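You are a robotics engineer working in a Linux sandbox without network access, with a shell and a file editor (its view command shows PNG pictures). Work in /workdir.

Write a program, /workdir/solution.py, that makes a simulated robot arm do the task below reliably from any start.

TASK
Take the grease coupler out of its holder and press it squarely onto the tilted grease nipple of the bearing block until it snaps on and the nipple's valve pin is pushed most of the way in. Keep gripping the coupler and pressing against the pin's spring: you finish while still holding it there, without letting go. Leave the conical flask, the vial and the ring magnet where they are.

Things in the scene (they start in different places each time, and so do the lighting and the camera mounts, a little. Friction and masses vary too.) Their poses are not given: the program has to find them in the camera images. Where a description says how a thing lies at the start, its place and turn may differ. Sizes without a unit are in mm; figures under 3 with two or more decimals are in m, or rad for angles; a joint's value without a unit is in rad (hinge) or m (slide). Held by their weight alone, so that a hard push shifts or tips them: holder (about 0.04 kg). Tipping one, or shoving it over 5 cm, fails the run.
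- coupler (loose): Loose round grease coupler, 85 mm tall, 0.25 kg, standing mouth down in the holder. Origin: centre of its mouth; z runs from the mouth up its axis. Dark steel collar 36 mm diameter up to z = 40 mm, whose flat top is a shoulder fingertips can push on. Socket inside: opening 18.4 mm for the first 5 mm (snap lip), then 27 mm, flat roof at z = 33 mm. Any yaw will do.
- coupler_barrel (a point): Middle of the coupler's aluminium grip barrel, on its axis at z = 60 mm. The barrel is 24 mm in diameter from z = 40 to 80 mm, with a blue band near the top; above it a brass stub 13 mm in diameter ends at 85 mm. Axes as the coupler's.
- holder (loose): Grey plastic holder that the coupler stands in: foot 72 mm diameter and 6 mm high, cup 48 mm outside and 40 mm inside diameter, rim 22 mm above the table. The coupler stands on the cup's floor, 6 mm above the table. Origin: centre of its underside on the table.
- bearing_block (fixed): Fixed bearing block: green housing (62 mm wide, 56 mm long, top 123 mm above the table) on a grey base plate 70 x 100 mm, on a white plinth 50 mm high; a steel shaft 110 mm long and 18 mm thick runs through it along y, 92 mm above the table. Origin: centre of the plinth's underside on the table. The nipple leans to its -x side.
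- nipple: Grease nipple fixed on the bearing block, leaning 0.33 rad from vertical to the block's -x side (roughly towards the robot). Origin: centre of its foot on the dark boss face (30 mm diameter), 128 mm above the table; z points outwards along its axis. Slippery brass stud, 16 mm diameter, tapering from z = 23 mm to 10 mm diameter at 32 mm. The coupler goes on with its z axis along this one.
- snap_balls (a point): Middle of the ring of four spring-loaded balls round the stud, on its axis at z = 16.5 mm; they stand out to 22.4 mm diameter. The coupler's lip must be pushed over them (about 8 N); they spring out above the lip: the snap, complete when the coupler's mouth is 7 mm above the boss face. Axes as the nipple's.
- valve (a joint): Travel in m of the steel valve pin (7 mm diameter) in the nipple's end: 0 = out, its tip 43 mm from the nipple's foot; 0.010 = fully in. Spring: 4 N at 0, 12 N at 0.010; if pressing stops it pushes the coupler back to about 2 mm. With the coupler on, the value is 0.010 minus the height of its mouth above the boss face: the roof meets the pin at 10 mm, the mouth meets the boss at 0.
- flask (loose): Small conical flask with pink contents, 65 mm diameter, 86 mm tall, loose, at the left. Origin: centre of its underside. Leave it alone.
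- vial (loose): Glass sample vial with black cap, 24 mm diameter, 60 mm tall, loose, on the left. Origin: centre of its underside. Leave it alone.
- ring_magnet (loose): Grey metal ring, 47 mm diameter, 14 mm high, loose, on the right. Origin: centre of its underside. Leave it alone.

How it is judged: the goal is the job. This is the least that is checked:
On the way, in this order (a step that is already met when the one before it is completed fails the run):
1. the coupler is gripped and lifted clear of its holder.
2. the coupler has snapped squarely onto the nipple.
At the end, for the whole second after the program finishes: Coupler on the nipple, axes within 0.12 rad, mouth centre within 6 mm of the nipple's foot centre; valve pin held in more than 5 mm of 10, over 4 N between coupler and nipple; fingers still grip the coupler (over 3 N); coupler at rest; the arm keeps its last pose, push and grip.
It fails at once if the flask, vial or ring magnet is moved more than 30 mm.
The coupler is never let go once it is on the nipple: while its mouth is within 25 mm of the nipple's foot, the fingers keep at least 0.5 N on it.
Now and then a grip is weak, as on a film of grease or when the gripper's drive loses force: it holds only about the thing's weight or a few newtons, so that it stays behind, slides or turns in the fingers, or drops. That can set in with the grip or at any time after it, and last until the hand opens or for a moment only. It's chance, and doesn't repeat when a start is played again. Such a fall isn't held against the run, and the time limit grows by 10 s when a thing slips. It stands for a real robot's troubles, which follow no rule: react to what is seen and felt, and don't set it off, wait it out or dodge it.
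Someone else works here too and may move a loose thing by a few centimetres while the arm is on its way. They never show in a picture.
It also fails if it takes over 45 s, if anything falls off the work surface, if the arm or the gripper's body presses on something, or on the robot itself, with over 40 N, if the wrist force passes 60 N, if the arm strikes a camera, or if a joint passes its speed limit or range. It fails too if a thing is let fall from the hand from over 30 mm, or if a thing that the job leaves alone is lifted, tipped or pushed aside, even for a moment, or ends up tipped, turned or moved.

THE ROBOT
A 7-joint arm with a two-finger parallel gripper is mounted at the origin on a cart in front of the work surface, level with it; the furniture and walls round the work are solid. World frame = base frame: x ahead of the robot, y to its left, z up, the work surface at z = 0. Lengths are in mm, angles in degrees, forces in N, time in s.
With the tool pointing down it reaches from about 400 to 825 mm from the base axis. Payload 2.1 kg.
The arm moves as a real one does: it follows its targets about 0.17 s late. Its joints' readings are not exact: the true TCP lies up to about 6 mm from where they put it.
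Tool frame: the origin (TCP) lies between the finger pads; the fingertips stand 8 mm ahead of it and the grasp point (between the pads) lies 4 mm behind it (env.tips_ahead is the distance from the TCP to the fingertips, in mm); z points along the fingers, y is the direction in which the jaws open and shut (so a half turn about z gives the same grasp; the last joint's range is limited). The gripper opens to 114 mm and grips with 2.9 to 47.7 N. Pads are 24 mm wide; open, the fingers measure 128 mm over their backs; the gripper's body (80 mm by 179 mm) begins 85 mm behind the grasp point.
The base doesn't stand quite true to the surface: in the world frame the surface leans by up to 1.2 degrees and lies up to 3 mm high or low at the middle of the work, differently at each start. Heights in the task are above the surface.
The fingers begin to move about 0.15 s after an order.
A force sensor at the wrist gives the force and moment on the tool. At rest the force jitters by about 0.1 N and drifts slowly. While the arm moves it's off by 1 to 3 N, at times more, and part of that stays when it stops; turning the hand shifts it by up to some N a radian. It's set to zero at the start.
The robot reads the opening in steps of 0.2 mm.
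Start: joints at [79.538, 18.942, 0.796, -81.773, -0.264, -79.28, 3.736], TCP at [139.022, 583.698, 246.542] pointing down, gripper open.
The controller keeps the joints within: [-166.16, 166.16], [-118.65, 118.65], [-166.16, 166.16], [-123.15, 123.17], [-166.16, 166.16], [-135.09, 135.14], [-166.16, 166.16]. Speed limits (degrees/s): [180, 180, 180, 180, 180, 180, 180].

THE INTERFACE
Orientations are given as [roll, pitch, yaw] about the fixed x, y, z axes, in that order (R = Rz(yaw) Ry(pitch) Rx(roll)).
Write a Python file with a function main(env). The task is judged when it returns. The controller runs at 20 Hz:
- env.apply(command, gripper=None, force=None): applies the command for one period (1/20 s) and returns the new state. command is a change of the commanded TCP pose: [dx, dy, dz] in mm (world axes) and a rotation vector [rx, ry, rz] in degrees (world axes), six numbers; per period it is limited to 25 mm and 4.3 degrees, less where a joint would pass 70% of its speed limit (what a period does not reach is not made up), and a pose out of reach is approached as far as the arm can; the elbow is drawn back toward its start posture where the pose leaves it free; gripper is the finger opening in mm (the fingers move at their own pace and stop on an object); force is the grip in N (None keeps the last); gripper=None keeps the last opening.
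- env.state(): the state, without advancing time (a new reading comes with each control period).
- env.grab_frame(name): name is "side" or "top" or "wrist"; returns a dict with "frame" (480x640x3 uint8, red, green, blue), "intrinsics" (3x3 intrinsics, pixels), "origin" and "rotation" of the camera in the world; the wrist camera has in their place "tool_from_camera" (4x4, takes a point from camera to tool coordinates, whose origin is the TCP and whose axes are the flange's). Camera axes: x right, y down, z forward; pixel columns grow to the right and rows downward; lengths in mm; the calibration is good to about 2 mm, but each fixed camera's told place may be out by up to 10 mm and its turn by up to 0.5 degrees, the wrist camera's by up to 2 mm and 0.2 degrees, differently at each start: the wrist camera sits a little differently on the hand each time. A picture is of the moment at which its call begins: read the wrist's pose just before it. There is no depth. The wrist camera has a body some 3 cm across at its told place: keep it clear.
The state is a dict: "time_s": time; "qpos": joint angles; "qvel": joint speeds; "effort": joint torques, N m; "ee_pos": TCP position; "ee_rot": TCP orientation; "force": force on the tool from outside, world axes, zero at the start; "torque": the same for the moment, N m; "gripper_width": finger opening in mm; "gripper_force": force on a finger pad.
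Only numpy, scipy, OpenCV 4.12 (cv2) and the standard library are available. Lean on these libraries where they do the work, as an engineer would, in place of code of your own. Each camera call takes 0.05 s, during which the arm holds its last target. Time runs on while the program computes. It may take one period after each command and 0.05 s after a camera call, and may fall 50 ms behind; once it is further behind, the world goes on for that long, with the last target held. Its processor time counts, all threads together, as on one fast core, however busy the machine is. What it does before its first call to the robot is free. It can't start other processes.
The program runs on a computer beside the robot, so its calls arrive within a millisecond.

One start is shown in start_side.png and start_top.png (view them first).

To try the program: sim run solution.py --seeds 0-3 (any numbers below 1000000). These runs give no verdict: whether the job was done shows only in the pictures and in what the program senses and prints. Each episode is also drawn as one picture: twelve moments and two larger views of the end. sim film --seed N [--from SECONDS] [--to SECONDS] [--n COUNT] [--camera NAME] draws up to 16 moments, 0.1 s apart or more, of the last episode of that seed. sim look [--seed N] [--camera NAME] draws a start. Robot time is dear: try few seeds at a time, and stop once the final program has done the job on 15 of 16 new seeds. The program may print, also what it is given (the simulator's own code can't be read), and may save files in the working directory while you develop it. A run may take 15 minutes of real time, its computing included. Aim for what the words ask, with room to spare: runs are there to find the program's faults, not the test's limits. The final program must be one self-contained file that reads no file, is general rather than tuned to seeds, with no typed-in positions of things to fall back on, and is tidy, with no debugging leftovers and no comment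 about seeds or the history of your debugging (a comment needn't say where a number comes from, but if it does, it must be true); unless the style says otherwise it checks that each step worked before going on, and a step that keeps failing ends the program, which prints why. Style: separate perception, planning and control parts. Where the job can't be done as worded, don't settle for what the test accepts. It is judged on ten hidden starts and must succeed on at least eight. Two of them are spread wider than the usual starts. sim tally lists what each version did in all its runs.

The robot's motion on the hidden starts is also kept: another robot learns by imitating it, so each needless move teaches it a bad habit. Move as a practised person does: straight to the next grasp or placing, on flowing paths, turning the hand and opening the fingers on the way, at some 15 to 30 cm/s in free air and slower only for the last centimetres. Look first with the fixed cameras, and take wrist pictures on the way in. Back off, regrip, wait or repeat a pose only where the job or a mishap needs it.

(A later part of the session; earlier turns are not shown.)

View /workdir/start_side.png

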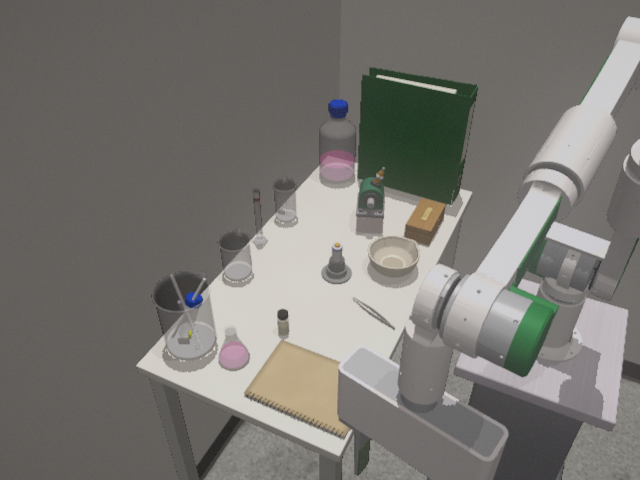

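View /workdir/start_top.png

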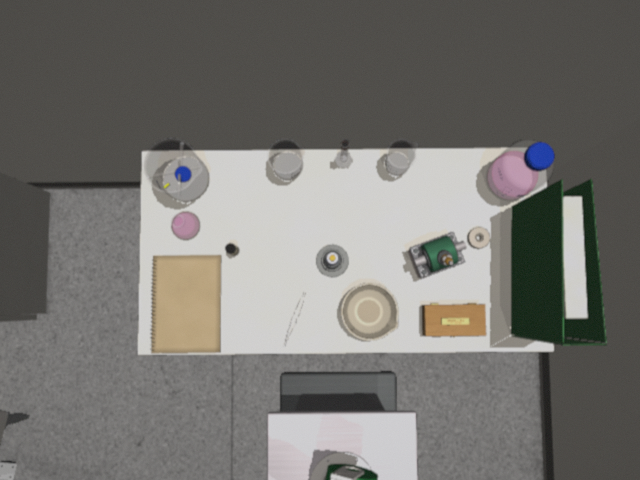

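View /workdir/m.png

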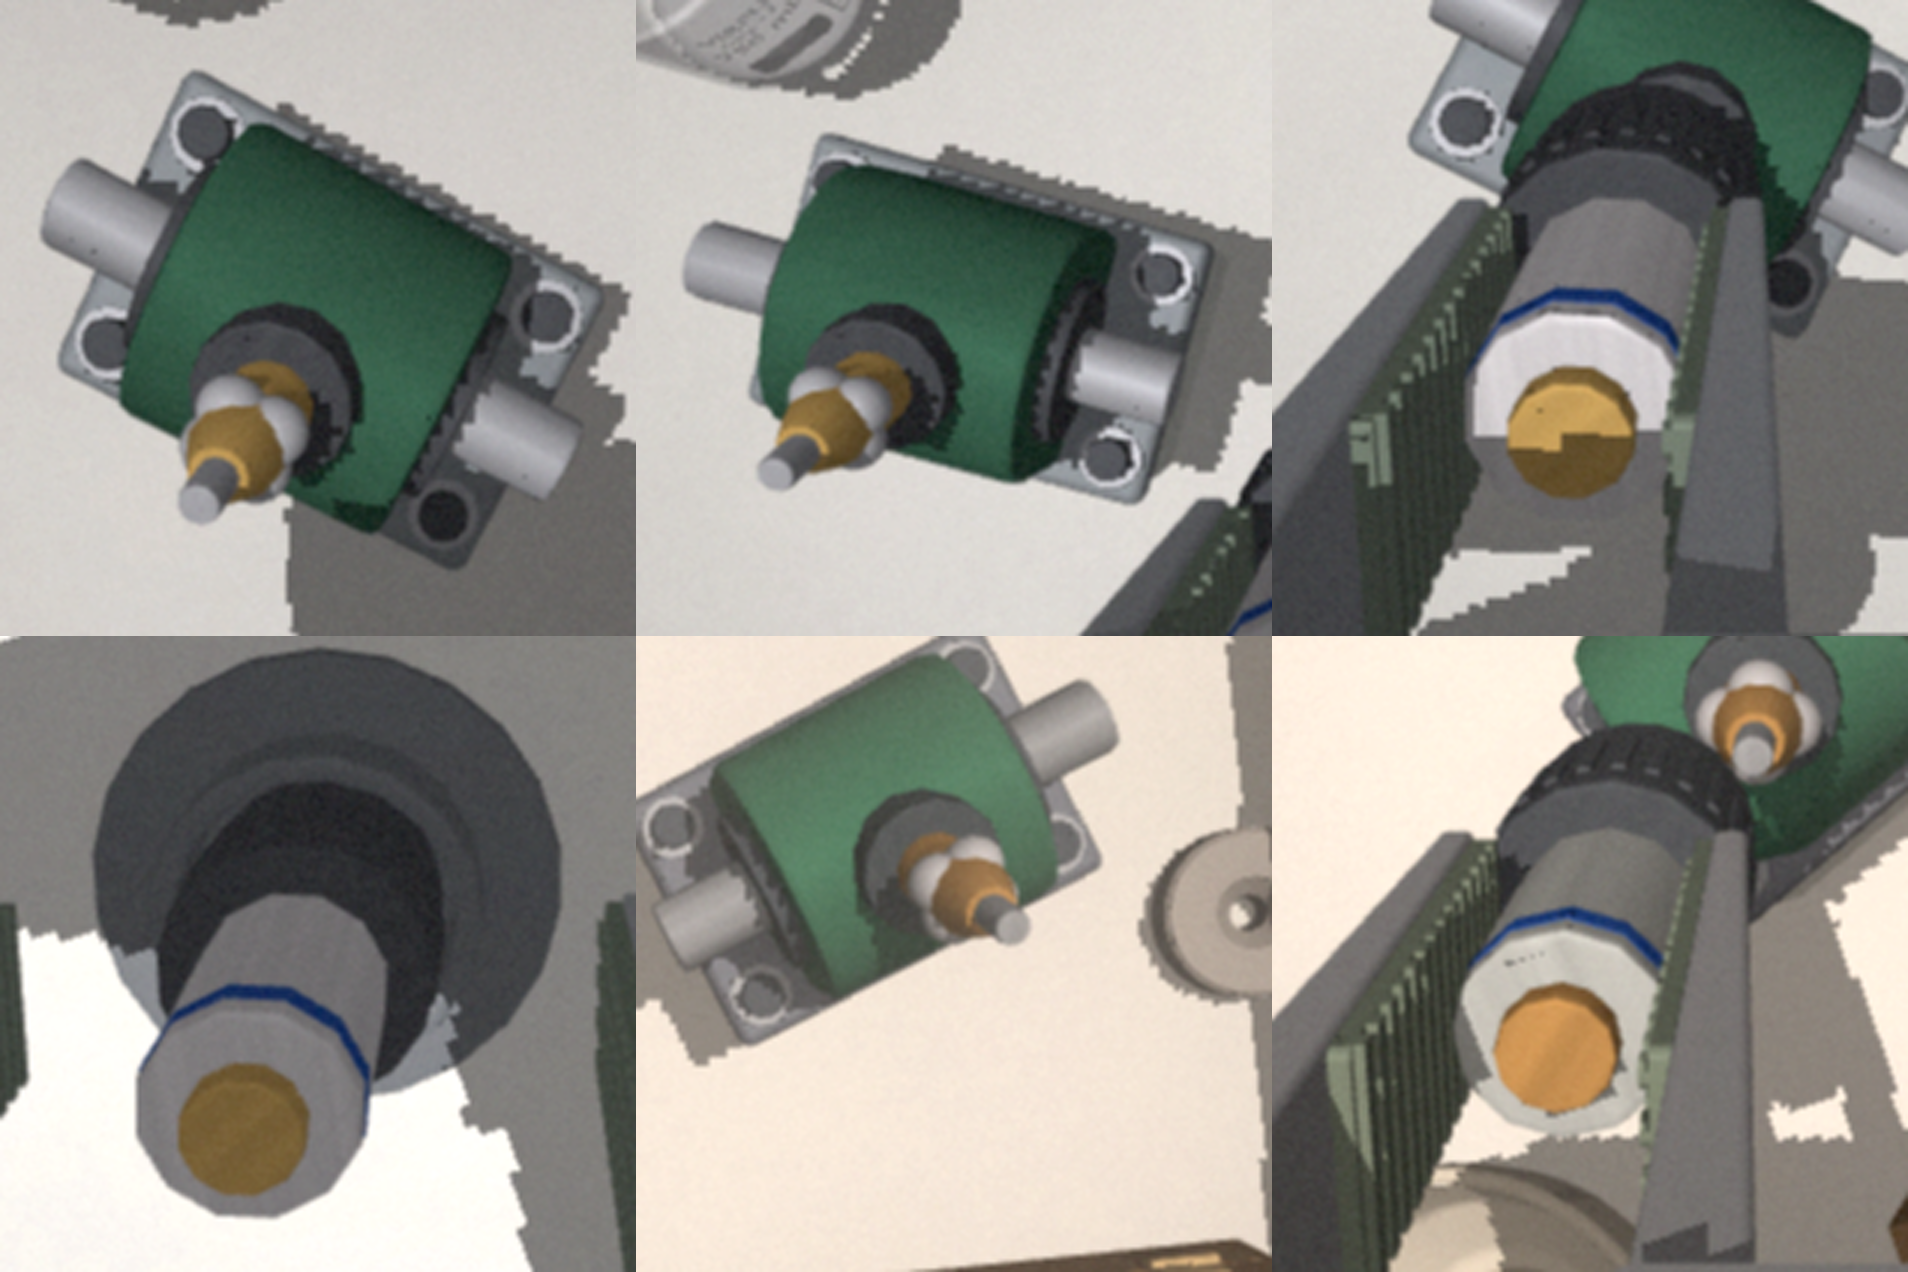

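```bash
cd /workdir; cat > dev/p1.py <<'E'
"""Take the grease coupler from its holder and press it onto the bearing block's nipple.

Perception  fixed cameras give a first survey; the wrist camera then fits the parts'
            known shapes to picture edges while the arm moves.
Planning    hand orientations that clear the surroundings, and smooth paths to them.
Control     path following, gripping, and the force-guided press.

Lengths are in mm, angles in rad, forces in N, times in s.
"""
from collections import deque, namedtuple
from dataclasses import dataclass

import cv2
import numpy as np
from scipy.interpolate import BSpline
from scipy.spatial.transform import Rotation

cv2.setNumThreads(1)

X, Y, Z = np.eye(3)

# Coupler: heights above its mouth.
SHOULDER = 40.0
COUPLER_TOP = 85.0
COLLAR_RADIUS = 18.0
BARREL_WIDTH = 24.0
CUP_FLOOR = 6.0
CUP_RIM = 22.0

# Nipple: its pose on the block, and heights above its foot.
LEAN = 0.33
FOOT_HEIGHT = 128.0
SHAFT_HEIGHT = 92.0
NIPPLE_AXIS = np.array([-np.sin(LEAN), 0.0, np.cos(LEAN)])
NIPPLE_FOOT = np.array([-(FOOT_HEIGHT - SHAFT_HEIGHT) * np.tan(LEAN), 0.0, FOOT_HEIGHT])
PIN_TIP = 43.0
TIPS_AHEAD = 8.0


class Failure(Exception):
    """The job cannot go on; the message says why."""


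def unit(v):
    return v / np.maximum(np.linalg.norm(v, axis=-1, keepdims=True), 1e-9)


def turn(rotvec):
    return Rotation.from_rotvec(rotvec).as_matrix()


def rotvec(matrix):
    return Rotation.from_matrix(matrix).as_rotvec()


def from_euler(degrees):
    return Rotation.from_euler("xyz", degrees, degrees=True).as_matrix()


def swing(a, b):
    """The smallest rotation that takes direction a to direction b."""
    normal = np.cross(a, b)
    return turn(unit(normal) * np.arctan2(np.linalg.norm(normal), a @ b))


@dataclass
class Pose:
    R: np.ndarray
    p: np.ndarray

    def __matmul__(self, other):
        return Pose(self.R @ other.R, self.apply(other.p))

    def apply(self, points):
        return points @ self.R.T + self.p

    def inverse(self):
        return Pose(self.R.T, -self.R.T @ self.p)

    @property
    def axis(self):
        return self.R[:, 2]


# ======================================================================================
# Perception
# ======================================================================================

NOTHING, DARK, GREY, STEEL, BLUE, GREEN, BRASS, UNMODELLED = range(8)


class View:
    """A picture, with the pose of its camera in some frame of reference."""

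    def __init__(self, image, intrinsics, camera):
        self.image, self.K, self.camera = image, intrinsics, camera
        thumbnail = image[::12, ::12].reshape(-1, 3).astype(np.float32)
        brightness = thumbnail.sum(axis=1)
        white = np.median(thumbnail[brightness >= np.percentile(brightness, 80)], axis=0)
        self.balance = (200.0 / white).astype(np.float32)

    def project(self, points):
        local = self.camera.inverse().apply(points) @ self.K.T
        return local[..., :2] / np.maximum(local[..., 2:], 1.0)

    def rays(self, pixels):
        local = (np.asarray(pixels, float) - self.K[:2, 2]) / self.K[0, 0]
        return unit(np.concatenate([local, np.ones_like(local[..., :1])], -1) @ self.camera.R.T)

    def at_height(self, pixels, height):
        rays = self.rays(pixels)
        return self.camera.p + rays * (height - self.camera.p[2]) / rays[..., 2:]

    def scale(self, point):
        """Pixels per mm at a point."""
        return self.K[0, 0] / max((point - self.camera.p) @ self.camera.axis, 1.0)

    def shows(self, point, margin):
        u, v = self.project(point)
        rows, columns = self.image.shape[:2]
        return margin < u < columns - margin and margin < v < rows - margin

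    def colours(self, shrink=1):
        """The white-balanced picture, optionally shrunk."""
        image = self.image
        if shrink > 1:
            image = cv2.resize(image, None, fx=1 / shrink, fy=1 / shrink, interpolation=cv2.INTER_AREA)
        return cv2.transform(image.astype(np.float32), np.diag(self.balance))

    def sample(self, pixels):
        """White-balanced colours at a 2-D array of sub-pixel places."""
        return cv2.remap(self.image, pixels.astype(np.float32), None, cv2.INTER_LINEAR,
                         borderMode=cv2.BORDER_REPLICATE) * self.balance


def tint(colours, material):
    """How strongly colours look like a material, whatever the light on them."""
    r, g, b = colours[..., 0], colours[..., 1], colours[..., 2]
    if material == BRASS:
        return (np.minimum(r, 1.3 * g) - b) / (r + b + 20)
    if material == GREEN:
        return (g - np.maximum(r, 0.9 * b)) / (g + 20)
    if material == BLUE:
        return (b - np.maximum(r, g)) / (b + 20)
    return 0.4 * np.log(r + g + b + 30)


# A cylinder or cone from height z0 to z1 along an axis through an origin.
Turned = namedtuple("Turned", "material z0 z1 r0 r1 origin axis", defaults=(np.zeros(3), Z))
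Box = namedtuple("Box", "material low high")


class Shape:
    """A solid made of turned parts and boxes, which can be ray-cast and outlined."""

    def __init__(self, turned, boxes=()):
        self.origin = np.array([t.origin + t.z0 * t.axis for t in turned])
        self.axis = np.array([t.axis for t in turned])
        self.length = np.array([t.z1 - t.z0 for t in turned], float)
        self.radius = np.array([t.r0 for t in turned], float)
        self.slope = np.array([t.r1 - t.r0 for t in turned]) / self.length
        self.low = np.array([b.low for b in boxes], float).reshape(-1, 3)
        self.high = np.array([b.high for b in boxes], float).reshape(-1, 3)
        self.material = np.array([part.material for part in (*turned, *boxes)])
        self.points, self.tangents = self._sharp_edges()

    def _sharp_edges(self):
        points, tangents = [], []
        for i, (origin, axis) in enumerate(zip(self.origin, self.axis)):
            if self.material[i] == UNMODELLED:
                continue
            for height in (0.0, self.length[i]):
                radius = self.radius[i] + self.slope[i] * height
                angles = np.linspace(0, 2 * np.pi, int(17 + radius), endpoint=False)
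                spokes = np.c_[np.cos(angles), np.sin(angles), 0 * angles] @ swing(Z, axis).T
                points.append(origin + height * axis + radius * spokes)
                tangents.append(np.cross(axis, spokes))
        for low, high in zip(self.low, self.high):
            for along in range(3):
                count = int((high - low)[along] / 10)
                for corner in ((0, 0), (0, 1), (1, 0), (1, 1)):
                    shares = np.insert(np.tile(np.array(corner, float), (count, 1)), along,
                                       np.linspace(0.15, 0.85, count), axis=1)
                    points.append(low + shares * (high - low))
                    tangents.append(np.tile(np.eye(3)[along], (count, 1)))
        return np.vstack(points), np.vstack(tangents)

    def edges(self, eye):
        """Points and tangents on the sharp edges and on the flanks' outlines seen from eye."""
        offset = eye - self.origin
        height = (offset * self.axis).sum(axis=1)
        radial = offset - height[:, None] * self.axis
        cosine = (self.radius + self.slope * height) / (np.linalg.norm(radial, axis=1) + 1e-9)
        points, tangents = [self.points], [self.tangents]
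        for i in np.flatnonzero((abs(cosine) < 1) & (self.length > 5)):
            toward = unit(radial[i])
            across = np.cross(self.axis[i], toward) * np.sqrt(1 - cosine[i] ** 2)
            heights = np.linspace(0.15, 0.85, int(3 + self.length[i] / 7))[:, None] * self.length[i]
            for spoke in (cosine[i] * toward + across, cosine[i] * toward - across):
                flank = self.axis[i] + self.slope[i] * spoke
                points.append(self.origin[i] + self.radius[i] * spoke + heights * flank)
                tangents.append(np.tile(unit(flank), (len(heights), 1)))
        return np.vstack(points), np.vstack(tangents)

    def cast(self, eye, rays):
        """Distance to, and material of, the first surface that each unit ray meets."""
        offset = eye - self.origin
        height = (offset * self.axis).sum(axis=1)
        radial = offset - height[:, None] * self.axis
        climb, inward = rays @ self.axis.T, rays @ radial.T
        radius, widening = self.radius + self.slope * height, self.slope * climb
        # Inside a part's mantle where a t^2 + 2 b t + c < 0.
        a = 1 - climb ** 2 - widening ** 2
        b = inward - radius * widening
        c = (radial ** 2).sum(axis=1) - radius ** 2
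        with np.errstate(invalid="ignore", divide="ignore"):
            t = (-b - np.sqrt(b * b - a * c)) / a
            level = height + t * climb
            mantle = np.where((level >= 0) & (level <= self.length), t, np.inf)
            t = (np.where(climb > 0, 0, self.length) - height) / climb
            hits = np.minimum(mantle, np.where((a * t + 2 * b) * t + c <= 0, t, np.inf))
            t0, t1 = (self.low - eye) / rays[:, None], (self.high - eye) / rays[:, None]
        enter, leave = np.minimum(t0, t1).max(axis=2), np.maximum(t0, t1).min(axis=2)
        hits = np.hstack([hits, np.where(enter <= leave, enter, np.inf)])
        hits[hits < 0] = np.inf
        distance = hits.min(axis=1)
        return distance, np.where(np.isfinite(distance), self.material[hits.argmin(axis=1)], NOTHING)


# The barrel and stub are twelve-sided: their mean radii are a little under the nominal ones.
COUPLER_PARTS = [
    Turned(DARK, 0, SHOULDER, COLLAR_RADIUS, COLLAR_RADIUS),
    Turned(STEEL, SHOULDER, 80, 11.75, 11.75),
    Turned(BLUE, 72, 77, 12.0, 12.0),
    Turned(BRASS, 80, COUPLER_TOP, 6.4, 6.4),
]
COUPLER = Shape(COUPLER_PARTS)
COUPLER_IN_HOLDER = Shape(COUPLER_PARTS + [
    Turned(GREY, -CUP_FLOOR, 0, 36, 36),
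    Turned(GREY, 0, CUP_RIM - CUP_FLOOR, 24, 24),
])

# The block is modelled about the nipple's foot, with the block's own axes.
ON_SHAFT = (SHAFT_HEIGHT * Z - NIPPLE_FOOT, Y)
ON_NIPPLE = (np.zeros(3), NIPPLE_AXIS)
BLOCK = Shape(
    [Turned(GREEN, -26.5, 26.5, 31, 31, *ON_SHAFT),
     Turned(GREEN, -28, -26.5, 29.5, 31, *ON_SHAFT),
     Turned(GREEN, 26.5, 28, 31, 29.5, *ON_SHAFT),
     Turned(UNMODELLED, -32, 32, 21, 21, *ON_SHAFT),
     Turned(STEEL, -55, 55, 9, 9, *ON_SHAFT),
     Turned(DARK, -12, 0, 15, 15, *ON_NIPPLE),
     Turned(BRASS, 0, 23, 8, 8, *ON_NIPPLE),
     Turned(UNMODELLED, 11.5, 21.5, 11.2, 11.2, *ON_NIPPLE),
     Turned(BRASS, 23, 32, 8, 5, *ON_NIPPLE),
     Turned(STEEL, 32, PIN_TIP, 3.5, 3.5, *ON_NIPPLE)],
    [Box(GREEN, (-31, -27.5, 60) - NIPPLE_FOOT, (31, 27.5, SHAFT_HEIGHT) - NIPPLE_FOOT),
     Box(GREY, (-35, -50, 50) - NIPPLE_FOOT, (35, 50, 60) - NIPPLE_FOOT)])


def hand_cover(view, tool, width, held=None):
    """Mask of the pixels that the fingers, the gripper's body and a held coupler hide."""
    mask = np.zeros(view.image.shape[:2], np.uint8)
    gap = width / 2 - 1
    solids = [[(x, side * y, z) for x in (-14, 14) for z, thick in ((TIPS_AHEAD + 2, 9), (-85, 26))
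               for y in (gap, gap + thick)] for side in (-1, 1)]
    solids.append([(x, y, -80) for x in (-10, 20) for y in (-90, 90)])
    if held is not None:
        angles = np.linspace(0, 2 * np.pi, 16)
        solids.append(held.apply(np.array([(r * np.cos(a), r * np.sin(a), z) for a in angles
                                           for r, z in ((20, -1), (20, SHOULDER), (14, COUPLER_TOP))])))
    for corners in solids:
        pixels = view.project(tool.apply(np.array(corners, float)))
        cv2.fillConvexPoly(mask, cv2.convexHull(pixels.astype(np.int32)), 1)
    return mask


# Model edge points, with the colour cue that tells their two sides apart and its sign.
Outline = namedtuple("Outline", "points tangents cue sign")


def image_normals(view, points, tangents):
    pixels = view.project(points)
    along = unit(view.project(points + 0.5 * tangents) - pixels)
    return pixels, along[:, ::-1] * (1, -1)


def visible_outline(view, shape, pose, cover):
    """The model's edges that should show as a change of material in this view."""
    eye = pose.inverse().apply(view.camera.p)
    points, tangents = shape.edges(eye)
    pixels, normals = image_normals(view, pose.apply(points), tangents @ pose.R.T)
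    keep = ((pixels > 4) & (pixels < np.array(view.image.shape[1::-1]) - 5)).all(axis=1)
    if cover is not None:
        keep[keep] = cover[pixels[keep, 1].astype(int), pixels[keep, 0].astype(int)] == 0
    keep[keep] = (shape.cast(eye, unit(points[keep] - eye))[0]
                  > np.linalg.norm(points[keep] - eye, axis=1) - 1.0)
    points, tangents, pixels, normals = points[keep], tangents[keep], pixels[keep], normals[keep]
    before, after = (shape.cast(eye, view.rays(pixels + side * normals) @ pose.R)[1] for side in (-1, 1))
    strong, weak = np.maximum(before, after), np.minimum(before, after)
    sign = np.sign(after - before)
    sign[(weak == NOTHING) & (strong <= GREY)] *= -1     # darker than the bench behind
    sign[(weak == NOTHING) & (strong == STEEL)] = 0      # may be lighter or darker
    keep = (before != after) & (strong != UNMODELLED)
    return Outline(points[keep], tangents[keep], np.maximum(strong, STEEL)[keep], sign[keep])


def find_edges(view, pixels, normals, outline, reach):
    """Offset along each normal to the matching edge in the picture, and whether one was found."""
    steps = np.arange(-reach - 3, reach + 4)
    colours = view.sample(pixels[:, None] + steps[:, None] * normals[:, None])
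    profile = np.zeros(colours.shape[:2])
    for cue in np.unique(outline.cue):
        profile[outline.cue == cue] = tint(colours[outline.cue == cue], cue)
    rise = (profile[:, 4:-2] + profile[:, 5:-1] - profile[:, 2:-4] - profile[:, 1:-5]) / 2
    rise = np.where(outline.sign[:, None] == 0, abs(rise), rise * outline.sign[:, None])
    best = (np.minimum(rise, 0.15 + 0.3 * rise) * (1 - 0.5 * (steps[3:-3] / (reach + 1)) ** 2)).argmax(axis=1)
    rows = np.arange(len(best))
    # The share of each side's colour in the pixels round the step places it to a fraction of a pixel.
    window = colours[rows[:, None], best[:, None] + np.arange(1, 6)]
    change = window[:, -1] - window[:, 0]
    share = np.einsum("nkc,nc->nk", window[:, 1:-1] - window[:, :1], change)
    share /= (change ** 2).sum(axis=1, keepdims=True) + 1e-6
    return best - reach + 1.5 - share.clip(0, 1).sum(axis=1), rise[rows, best] > 0.06


@dataclass
class Estimate:
    """A pose, the covariance of its shift and turn, and how well the picture bore it out."""
    pose: Pose
    covariance: np.ndarray
    support: float = 0.0
    matches: int = 0


def spread(shift, turning):
    return np.diag(np.r_[np.broadcast_to(shift, 3), np.broadcast_to(turning, 3)] ** 2.0)


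def fit_shape(view, shape, prior, reaches, cover=None):
    """Refine a pose by matching the shape's outline to picture edges within shrinking reaches."""
    edge_noise = 1.5   # pixels; generous, as neighbouring edge points err together
    pose, prior_weight = prior.pose, np.linalg.inv(prior.covariance)
    for stage, reach in enumerate(reaches):
        if stage in (0, len(reaches) - 2):
            outline = visible_outline(view, shape, pose, cover)
            if len(outline.points) < 12:
                return Estimate(prior.pose, prior.covariance)
        points = pose.apply(outline.points)
        pixels, normals = image_normals(view, points, outline.tangents @ pose.R.T)
        offsets, found = find_edges(view, pixels, normals, outline, reach)
        local = view.camera.inverse().apply(points)
        slant = -(normals * local[:, :2]).sum(axis=1) / local[:, 2]
        gradient = (np.c_[normals, slant] * view.K[0, 0] / local[:, 2:]) @ view.camera.R.T
        jacobian = np.hstack([gradient, np.cross(points - pose.p, gradient)])
        pull = prior_weight @ np.r_[prior.pose.p - pose.p, rotvec(prior.pose.R @ pose.R.T)]
        step = np.zeros(6)
        for tolerance in np.geomspace(reach, max(0.5, reach / 8), 5):
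            weights = found / (1 + ((offsets - jacobian @ step) / tolerance) ** 2) ** 2
            weighted = jacobian.T * weights / max(edge_noise, tolerance) ** 2
            information = weighted @ jacobian + prior_weight
            step = np.linalg.solve(information, weighted @ offsets + pull)
        pose = Pose(turn(step[3:]) @ pose.R, pose.p + step[:3])
    matched = found & (abs(offsets - jacobian @ step) < 1.2)
    return Estimate(pose, np.linalg.inv(information), matched.mean(), int(matched.sum()))
E
cat > dev/t1.py <<'E'
import sys,pickle,time; sys.path.insert(0,'dev')
from p1 import *
np.set_printoptions(precision=2,suppress=True,linewidth=200)
def mk(f):
    st=f['state']; tool=Pose(from_euler(st['ee_rot']),st['ee_pos']); T=f['tool_from_camera']
    return View(f['frame'],f['intrinsics'],tool@Pose(T[:3,:3],T[:3,3])),tool,st['gripper_width']
def draw(v,shape,pose,cover,c,r=80):
    o=visible_outline(v,shape,pose,cover); px,n=image_normals(v,pose.apply(o.points),o.tangents@pose.R.T)
    c=np.round(v.project(pose.apply(np.array(c,float)))); k=640/(2*r)
    im=v.colours().clip(0,255).astype(np.uint8)
    if cover is not None: im[cover>0,2]+=40
    im=cv2.resize(cv2.getRectSubPix(im[...,::-1].copy(),(2*r,2*r),(c[0]-.5,c[1]-.5)),(640,640),interpolation=cv2.INTER_CUBIC)
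    off,fd=find_edges(v,px,n,o,2)
    for p,f,e in zip(px,fd,off):
        q=((p-c+r+.5)*k-.5); cv2.circle(im,tuple((q*8).astype(int)),12,(0,255,255) if f and abs(e)<.6 else (0,0,255),-1,cv2.LINE_AA,3)
    return im
if __name__=='__main__':
  tiles=[]
  for fn in ('data/ex_451_225.pkl','data/ex_321_248.pkl'):
    d=pickle.load(open(fn,'rb')); fr=[f for f in d['frames'] if f['name']=='wrist']
    b=Pose(turn(Z*np.radians(d['yaw'])),d['foot']); print(b.p,d['yaw'])
    held=Pose(np.diag([1.,-1,-1]),np.array([0,0,56.]))
    for i,f in enumerate(fr):
        v,tool,w=mk(f)
        if v.shows(b.p,40):
            cov=hand_cover(v,tool,w,held if i>21 else None); t=time.time()
            e=fit_shape(v,BLOCK,Estimate(b,spread((15,15,5),(.015,.015,.1))),(36,14,6,3,2),cov)
            print('B',i,e.pose.p,np.degrees(rotvec(e.pose.R)),round(e.support,2),e.matches,np.sqrt(np.diag(e.covariance))[:3],round(time.time()-t,4))
            if e.support>.5: b=Pose(b.R,e.pose.p)
            if i in (30,41): tiles.append(draw(v,BLOCK,e.pose,cov,(10,0,-20),100))
    c=Pose(np.eye(3),np.r_[d['C'][:2],6])
    for i,f in enumerate(fr):
        v,tool,w=mk(f); t=time.time()
        if 5<=i<19:
            cov=hand_cover(v,tool,w)
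            e=fit_shape(v,COUPLER_IN_HOLDER,Estimate(c,spread(5,(.015,.015,.001))),(12,6,3,2),cov)
            print('C',i,e.pose.p,np.degrees(rotvec(e.pose.R)),round(e.support,2),e.matches,np.sqrt(np.diag(e.covariance))[:3],round(time.time()-t,4))
            last=tool.inverse()@e.pose
            if i==18: print('in tool',last.p,last.axis)
        if i>=20:
            e=fit_shape(v,COUPLER,Estimate(tool@last,spread(5,.05)),(12,6,3,2)); h=tool.inverse()@e.pose
            print('H',i,h.p,np.degrees(h.axis[:2]),round(e.support,2),e.matches,np.sqrt(np.diag(e.covariance))[:3],round(time.time()-t,4))
            if i==30: tiles.append(draw(v,COUPLER,e.pose,None,(0,0,55),85))
  cv2.imwrite('m.png',np.vstack([np.hstack(tiles[:3]),np.hstack(tiles[3:6])]))
E
OMP_NUM_THREADS=1 python3 dev/t1.py
```

View /workdir/m.png

```text
[580.71  49.36 128.24] -22.869903564453125
B 4 [569.69  46.56 128.26] [  0.42  -0.13 -22.52] 0.82 126 [0.21 0.2  1.06] 0.0138
B 30 [569.92  48.33 126.83] [  0.34  -0.15 -22.83] 0.82 148 [0.16 0.77 1.85] 0.0129
B 31 [569.75  46.69 129.66] [  0.17   0.09 -22.65] 0.82 125 [0.19 0.5  1.9 ] 0.0118
B 32 [569.56  46.27 129.72] [  0.42   0.12 -22.76] 0.88 105 [0.24 0.31 2.07] 0.0108
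B 33 [569.55  46.26 128.51] [  0.49  -0.06 -23.04] 0.87 87 [0.52 0.43 1.63] 0.0099
B 34 [569.37  45.95 130.  ] [  0.54   0.02 -22.91] 0.88 84 [0.61 0.45 1.69] 0.009
B 35 [569.47  46.12 129.63] [  0.4   -0.03 -22.84] 0.88 84 [0.59 0.45 1.63] 0.0089
B 36 [569.58  46.18 129.67] [  0.34   0.03 -23.32] 0.85 81 [0.61 0.45 1.66] 0.0089
B 37 [569.66  46.23 129.37] [  0.27   0.02 -23.41] 0.85 70 [0.64 0.64 1.73] 0.0087
B 38 [569.66  46.27 129.55] [  0.21   0.05 -23.12] 0.86 69 [0.62 0.51 1.55] 0.0084
B 39 [569.74  46.44 129.61] [  0.14   0.02 -23.39] 0.89 64 [0.59 0.53 1.46] 0.0087
B 40 [569.7   46.4  129.79] [  0.29  -0.04 -23.36] 0.86 61 [0.57 0.5  1.34] 0.0081
B 41 [569.77  46.37 129.4 ] [  0.22  -0.04 -23.38] 0.87 61 [0.66 0.54 1.4 ] 0.0087
C 5 [ 554.06 -200.37    2.54] [ 0.79 -0.05 -0.  ] 0.93 190 [0.29 0.26 1.54] 0.008
C 6 [ 554.45 -199.39    3.11] [ 0.57 -0.02  0.  ] 0.9 185 [0.29 0.25 1.53] 0.0078
C 7 [ 554.45 -199.35    3.2 ] [ 0.57 -0.1  -0.  ] 0.91 185 [0.32 0.25 1.52] 0.0076
C 8 [ 554.41 -199.39    3.03] [ 0.56 -0.05  0.  ] 0.92 185 [0.29 0.27 1.5 ] 0.008
C 9 [ 554.52 -199.42    3.4 ] [ 0.51 -0.08  0.  ] 0.87 176 [0.29 0.26 1.5 ] 0.0083
C 10 [ 554.54 -199.48    3.35] [ 0.39 -0.18  0.  ] 0.86 168 [0.28 0.25 1.35] 0.0085
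C 11 [ 554.57 -199.54    3.38] [ 0.32 -0.2   0.  ] 0.86 159 [0.28 0.26 1.26] 0.0084
C 12 [ 554.46 -199.44    2.69] [ 0.37 -0.23  0.  ] 0.92 165 [0.26 0.25 1.05] 0.0084
C 13 [ 554.5  -199.52    2.74] [ 0.32 -0.22 -0.  ] 0.91 164 [0.26 0.23 1.01] 0.0082
C 14 [ 554.5  -199.48    2.65] [ 0.36 -0.26 -0.  ] 0.91 163 [0.25 0.24 1.01] 0.008
C 15 [ 554.56 -199.52    2.76] [ 0.31 -0.27 -0.  ] 0.91 164 [0.24 0.24 0.93] 0.0083
C 16 [ 554.51 -199.46    2.82] [ 0.35 -0.3  -0.  ] 0.87 156 [0.23 0.22 0.79] 0.0079
C 17 [ 554.54 -199.49    3.19] [ 0.33 -0.36  0.  ] 0.87 146 [0.23 0.22 0.75] 0.008
C 18 [ 554.57 -199.59    3.62] [ 0.28 -0.41  0.  ] 0.86 136 [0.23 0.22 0.75] 0.0073
in tool [-3.19 -2.29 57.72] [-0.01  0.01 -1.  ]
H 20 [-5.4  -1.85 60.07] [0.55 1.88] 0.61 85 [0.36 0.54 1.31] 0.0067
H 21 [-5.22 -1.68 59.95] [0.48 1.79] 0.6 84 [0.39 0.5  1.3 ] 0.0066
H 22 [-4.25 -1.01 59.76] [-0.13  1.34] 0.63 88 [0.48 0.49 1.27] 0.0065
H 23 [-4.39 -0.4  59.11] [0.22 0.99] 0.64 90 [0.4  0.45 1.33] 0.0066
H 24 [-4.4  -0.41 59.2 ] [0.22 0.99] 0.64 90 [0.41 0.41 1.3 ] 0.0066
H 25 [-4.39 -0.47 59.2 ] [0.17 0.99] 0.63 88 [0.41 0.43 1.39] 0.0066
H 26 [-4.41 -0.45 59.23] [0.19 1.01] 0.61 86 [0.41 0.42 1.54] 0.0067
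H 27 [-4.29 -0.42 58.71] [0.26 1.04] 0.59 82 [0.4  0.39 1.5 ] 0.0063
H 28 [-4.41 -0.41 58.64] [0.37 1.03] 0.61 86 [0.36 0.37 1.61] 0.0066
H 29 [-4.43 -0.47 59.  ] [0.24 1.  ] 0.6 84 [0.34 0.37 1.44] 0.0066
H 30 [-4.5  -0.57 59.41] [0.16 1.05] 0.64 89 [0.31 0.36 1.36] 0.0062
H 31 [-4.41 -0.68 59.55] [0.06 1.11] 0.64 89 [0.36 0.41 1.36] 0.0059
H 32 [-4.49 -0.56 59.37] [0.16 1.04] 0.6 84 [0.34 0.35 1.37] 0.0064
H 33 [-4.18 -1.13 59.54] [-0.16  1.43] 0.6 84 [0.41 0.44 1.53] 0.0064
H 34 [-4.49 -1.53 59.93] [-0.08  1.67] 0.6 84 [0.48 0.41 1.49] 0.0067
H 35 [-4.47 -1.3  59.85] [-0.07  1.5 ] 0.6 84 [0.43 0.44 1.46] 0.0066
H 36 [-4.5  -1.53 59.86] [-0.02  1.68] 0.59 83 [0.52 0.43 1.4 ] 0.0066
H 37 [-4.33 -1.2  59.47] [-0.04  1.49] 0.63 88 [0.42 0.42 1.45] 0.0067
H 38 [-4.2  -1.23 58.91] [0.01 1.59] 0.61 86 [0.46 0.41 1.45] 0.0066
H 39 [-4.38 -1.51 59.25] [0.03 1.77] 0.56 78 [0.46 0.37 1.52] 0.0067
H 40 [-4.19 -1.15 59.5 ] [-0.2   1.45] 0.56 78 [0.44 0.44 1.58] 0.0067
H 41 [-4.23 -1.59 59.95] [-0.33  1.73] 0.51 71 [0.51 0.52 1.66] 0.0069
[ 490.06 -191.84  128.24] 19.952852249145508
B 28 [ 486.78 -201.38  131.2 ] [-0.2  -0.62 19.4 ] 0.24 42 [0.47 1.34 2.81] 0.013
B 29 [ 483.1  -193.4   125.58] [-0.01  0.24 19.98] 0.22 41 [0.86 1.2  2.63] 0.0123
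B 30 [ 487.04 -201.58  128.76] [-0.11  0.45 20.01] 0.27 45 [0.39 0.66 2.36] 0.0118
B 31 [ 490.53 -209.3   127.29] [ 0.24  1.02 20.  ] 0.8 127 [0.23 0.22 1.41] 0.0123
B 32 [ 490.93 -209.08  127.32] [ 0.19  0.93 20.2 ] 0.83 143 [0.28 0.19 1.27] 0.0106
B 33 [ 491.33 -208.82  127.1 ] [ 0.16  0.76 20.09] 0.86 138 [0.35 0.26 1.57] 0.0076
B 34 [ 491.57 -208.62  127.04] [ 0.05  0.79 20.16] 0.92 133 [0.41 0.33 1.66] 0.007
B 35 [ 491.51 -208.62  127.34] [ 0.05  0.8  20.24] 0.91 128 [0.41 0.38 1.77] 0.007
B 36 [ 491.57 -208.57  127.15] [-0.03  0.82 20.2 ] 0.9 127 [0.42 0.37 1.78] 0.0069
B 37 [ 491.74 -208.56  126.85] [ 0.03  0.75 20.22] 0.93 129 [0.41 0.36 1.71] 0.007
B 38 [ 491.79 -208.51  126.55] [-0.04  0.78 20.32] 0.92 120 [0.39 0.35 1.66] 0.0067
B 39 [ 491.79 -208.57  127.18] [-0.08  0.89 20.21] 0.9 108 [0.34 0.33 1.44] 0.0074
B 40 [ 491.83 -208.51  127.36] [-0.15  1.   20.3 ] 0.91 102 [0.34 0.32 1.45] 0.0065
B 41 [ 491.74 -208.63  127.72] [-0.02  1.   20.14] 0.9 98 [0.34 0.33 1.42] 0.0062
C 5 [480.21  42.76   3.98] [ 0.18  0.73 -0.  ] 0.72 139 [0.38 0.45 1.9 ] 0.0052
C 6 [480.57  43.16   3.62] [-0.1   0.78  0.  ] 0.78 162 [0.32 0.23 1.63] 0.005
C 7 [480.61  43.16   3.83] [-0.08  0.76 -0.  ] 0.78 162 [0.31 0.22 1.62] 0.005
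C 8 [480.54  43.14   3.67] [-0.09  0.79  0.  ] 0.78 159 [0.29 0.21 1.56] 0.005
C 9 [480.58  43.15   3.22] [-0.2   0.76  0.  ] 0.76 153 [0.31 0.22 1.54] 0.0049
C 10 [480.61  43.29   3.14] [-0.23  0.73 -0.  ] 0.79 157 [0.3  0.19 1.3 ] 0.0059
C 11 [480.72  43.31   3.28] [-0.15  0.6  -0.  ] 0.78 151 [0.31 0.18 1.18] 0.0049
C 12 [480.79  43.4    3.2 ] [-0.18  0.5  -0.  ] 0.8 147 [0.31 0.18 1.1 ] 0.0048
C 13 [480.79  43.41   3.25] [-0.25  0.46 -0.  ] 0.78 141 [0.32 0.18 1.04] 0.0051
C 14 [480.78  43.43   3.27] [-0.26  0.42 -0.  ] 0.78 140 [0.33 0.18 1.09] 0.0048
C 15 [480.8   43.51   3.28] [-0.22  0.39  0.  ] 0.82 146 [0.34 0.18 1.04] 0.0052
C 16 [480.75  43.54   3.26] [-0.25  0.47 -0.  ] 0.84 148 [0.32 0.17 0.88] 0.0054
C 17 [480.8   43.53   3.43] [-0.28  0.4  -0.  ] 0.83 143 [0.31 0.16 0.75] 0.0048
C 18 [480.91  43.51   3.84] [-0.27  0.36 -0.  ] 0.81 133 [0.32 0.16 0.79] 0.0049
in tool [-5.13 -0.85 62.53] [ 0.01 -0.   -1.  ]
H 20 [-6.29 -1.34 63.82] [ 1.18 -0.02] 0.55 77 [0.47 0.39 1.32] 0.0042
H 21 [-6.34 -1.35 63.73] [1.55 0.09] 0.56 78 [0.5  0.45 1.3 ] 0.0042
H 22 [-5.52 -2.21 64.98] [0.57 0.52] 0.55 76 [0.5  0.35 1.32] 0.0044
H 23 [-5.85 -1.84 64.11] [1.13 0.35] 0.6 84 [0.54 0.38 1.34] 0.0046
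H 24 [-6.49 -1.31 64.25] [ 1.56 -0.01] 0.56 79 [0.43 0.34 1.27] 0.0043
H 25 [-6.55 -1.61 64.22] [1.58 0.17] 0.6 84 [0.43 0.44 1.37] 0.0039
H 26 [-6.4  -1.46 64.29] [1.46 0.06] 0.61 85 [0.47 0.41 1.32] 0.0039
H 27 [-6.51 -1.45 64.21] [1.57 0.1 ] 0.56 78 [0.38 0.37 1.36] 0.0039
H 28 [-6.33 -1.77 64.25] [1.42 0.33] 0.62 87 [0.37 0.45 1.35] 0.0041
H 29 [-6.5  -1.52 64.18] [1.55 0.21] 0.57 80 [0.38 0.52 1.34] 0.0039
H 30 [-6.46 -1.37 63.66] [1.66 0.1 ] 0.54 75 [0.32 0.49 1.57] 0.004
H 31 [-6.23 -1.92 64.26] [1.35 0.42] 0.67 94 [0.35 0.52 1.32] 0.0047
H 32 [-6.6  -1.5  64.57] [1.52 0.08] 0.66 92 [0.41 0.51 1.3 ] 0.0046
H 33 [-6.23 -1.95 64.5 ] [1.24 0.42] 0.66 92 [0.41 0.57 1.38] 0.0045
H 34 [-6.24 -1.77 64.53] [1.26 0.26] 0.62 87 [0.42 0.56 1.4 ] 0.0042
H 35 [-6.12 -1.7  64.11] [1.24 0.29] 0.58 81 [0.53 0.58 1.52] 0.0038
H 36 [-6.18 -0.68 64.29] [ 1.28 -0.5 ] 0.62 86 [0.42 0.53 1.33] 0.0038
H 37 [-6.08 -1.61 64.09] [1.28 0.2 ] 0.59 82 [0.48 0.57 1.38] 0.0041
H 38 [-6.11 -1.74 63.57] [1.41 0.38] 0.64 89 [0.45 0.6  1.46] 0.0041
H 39 [-6.13 -1.87 64.03] [1.32 0.39] 0.65 91 [0.44 0.55 1.35] 0.0039
H 40 [-6.22 -1.84 63.49] [1.51 0.44] 0.66 93 [0.44 0.65 1.47] 0.0041
H 41 [-6.14 -1.84 64.06] [1.24 0.39] 0.65 91 [0.42 0.68 1.33] 0.0039
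```

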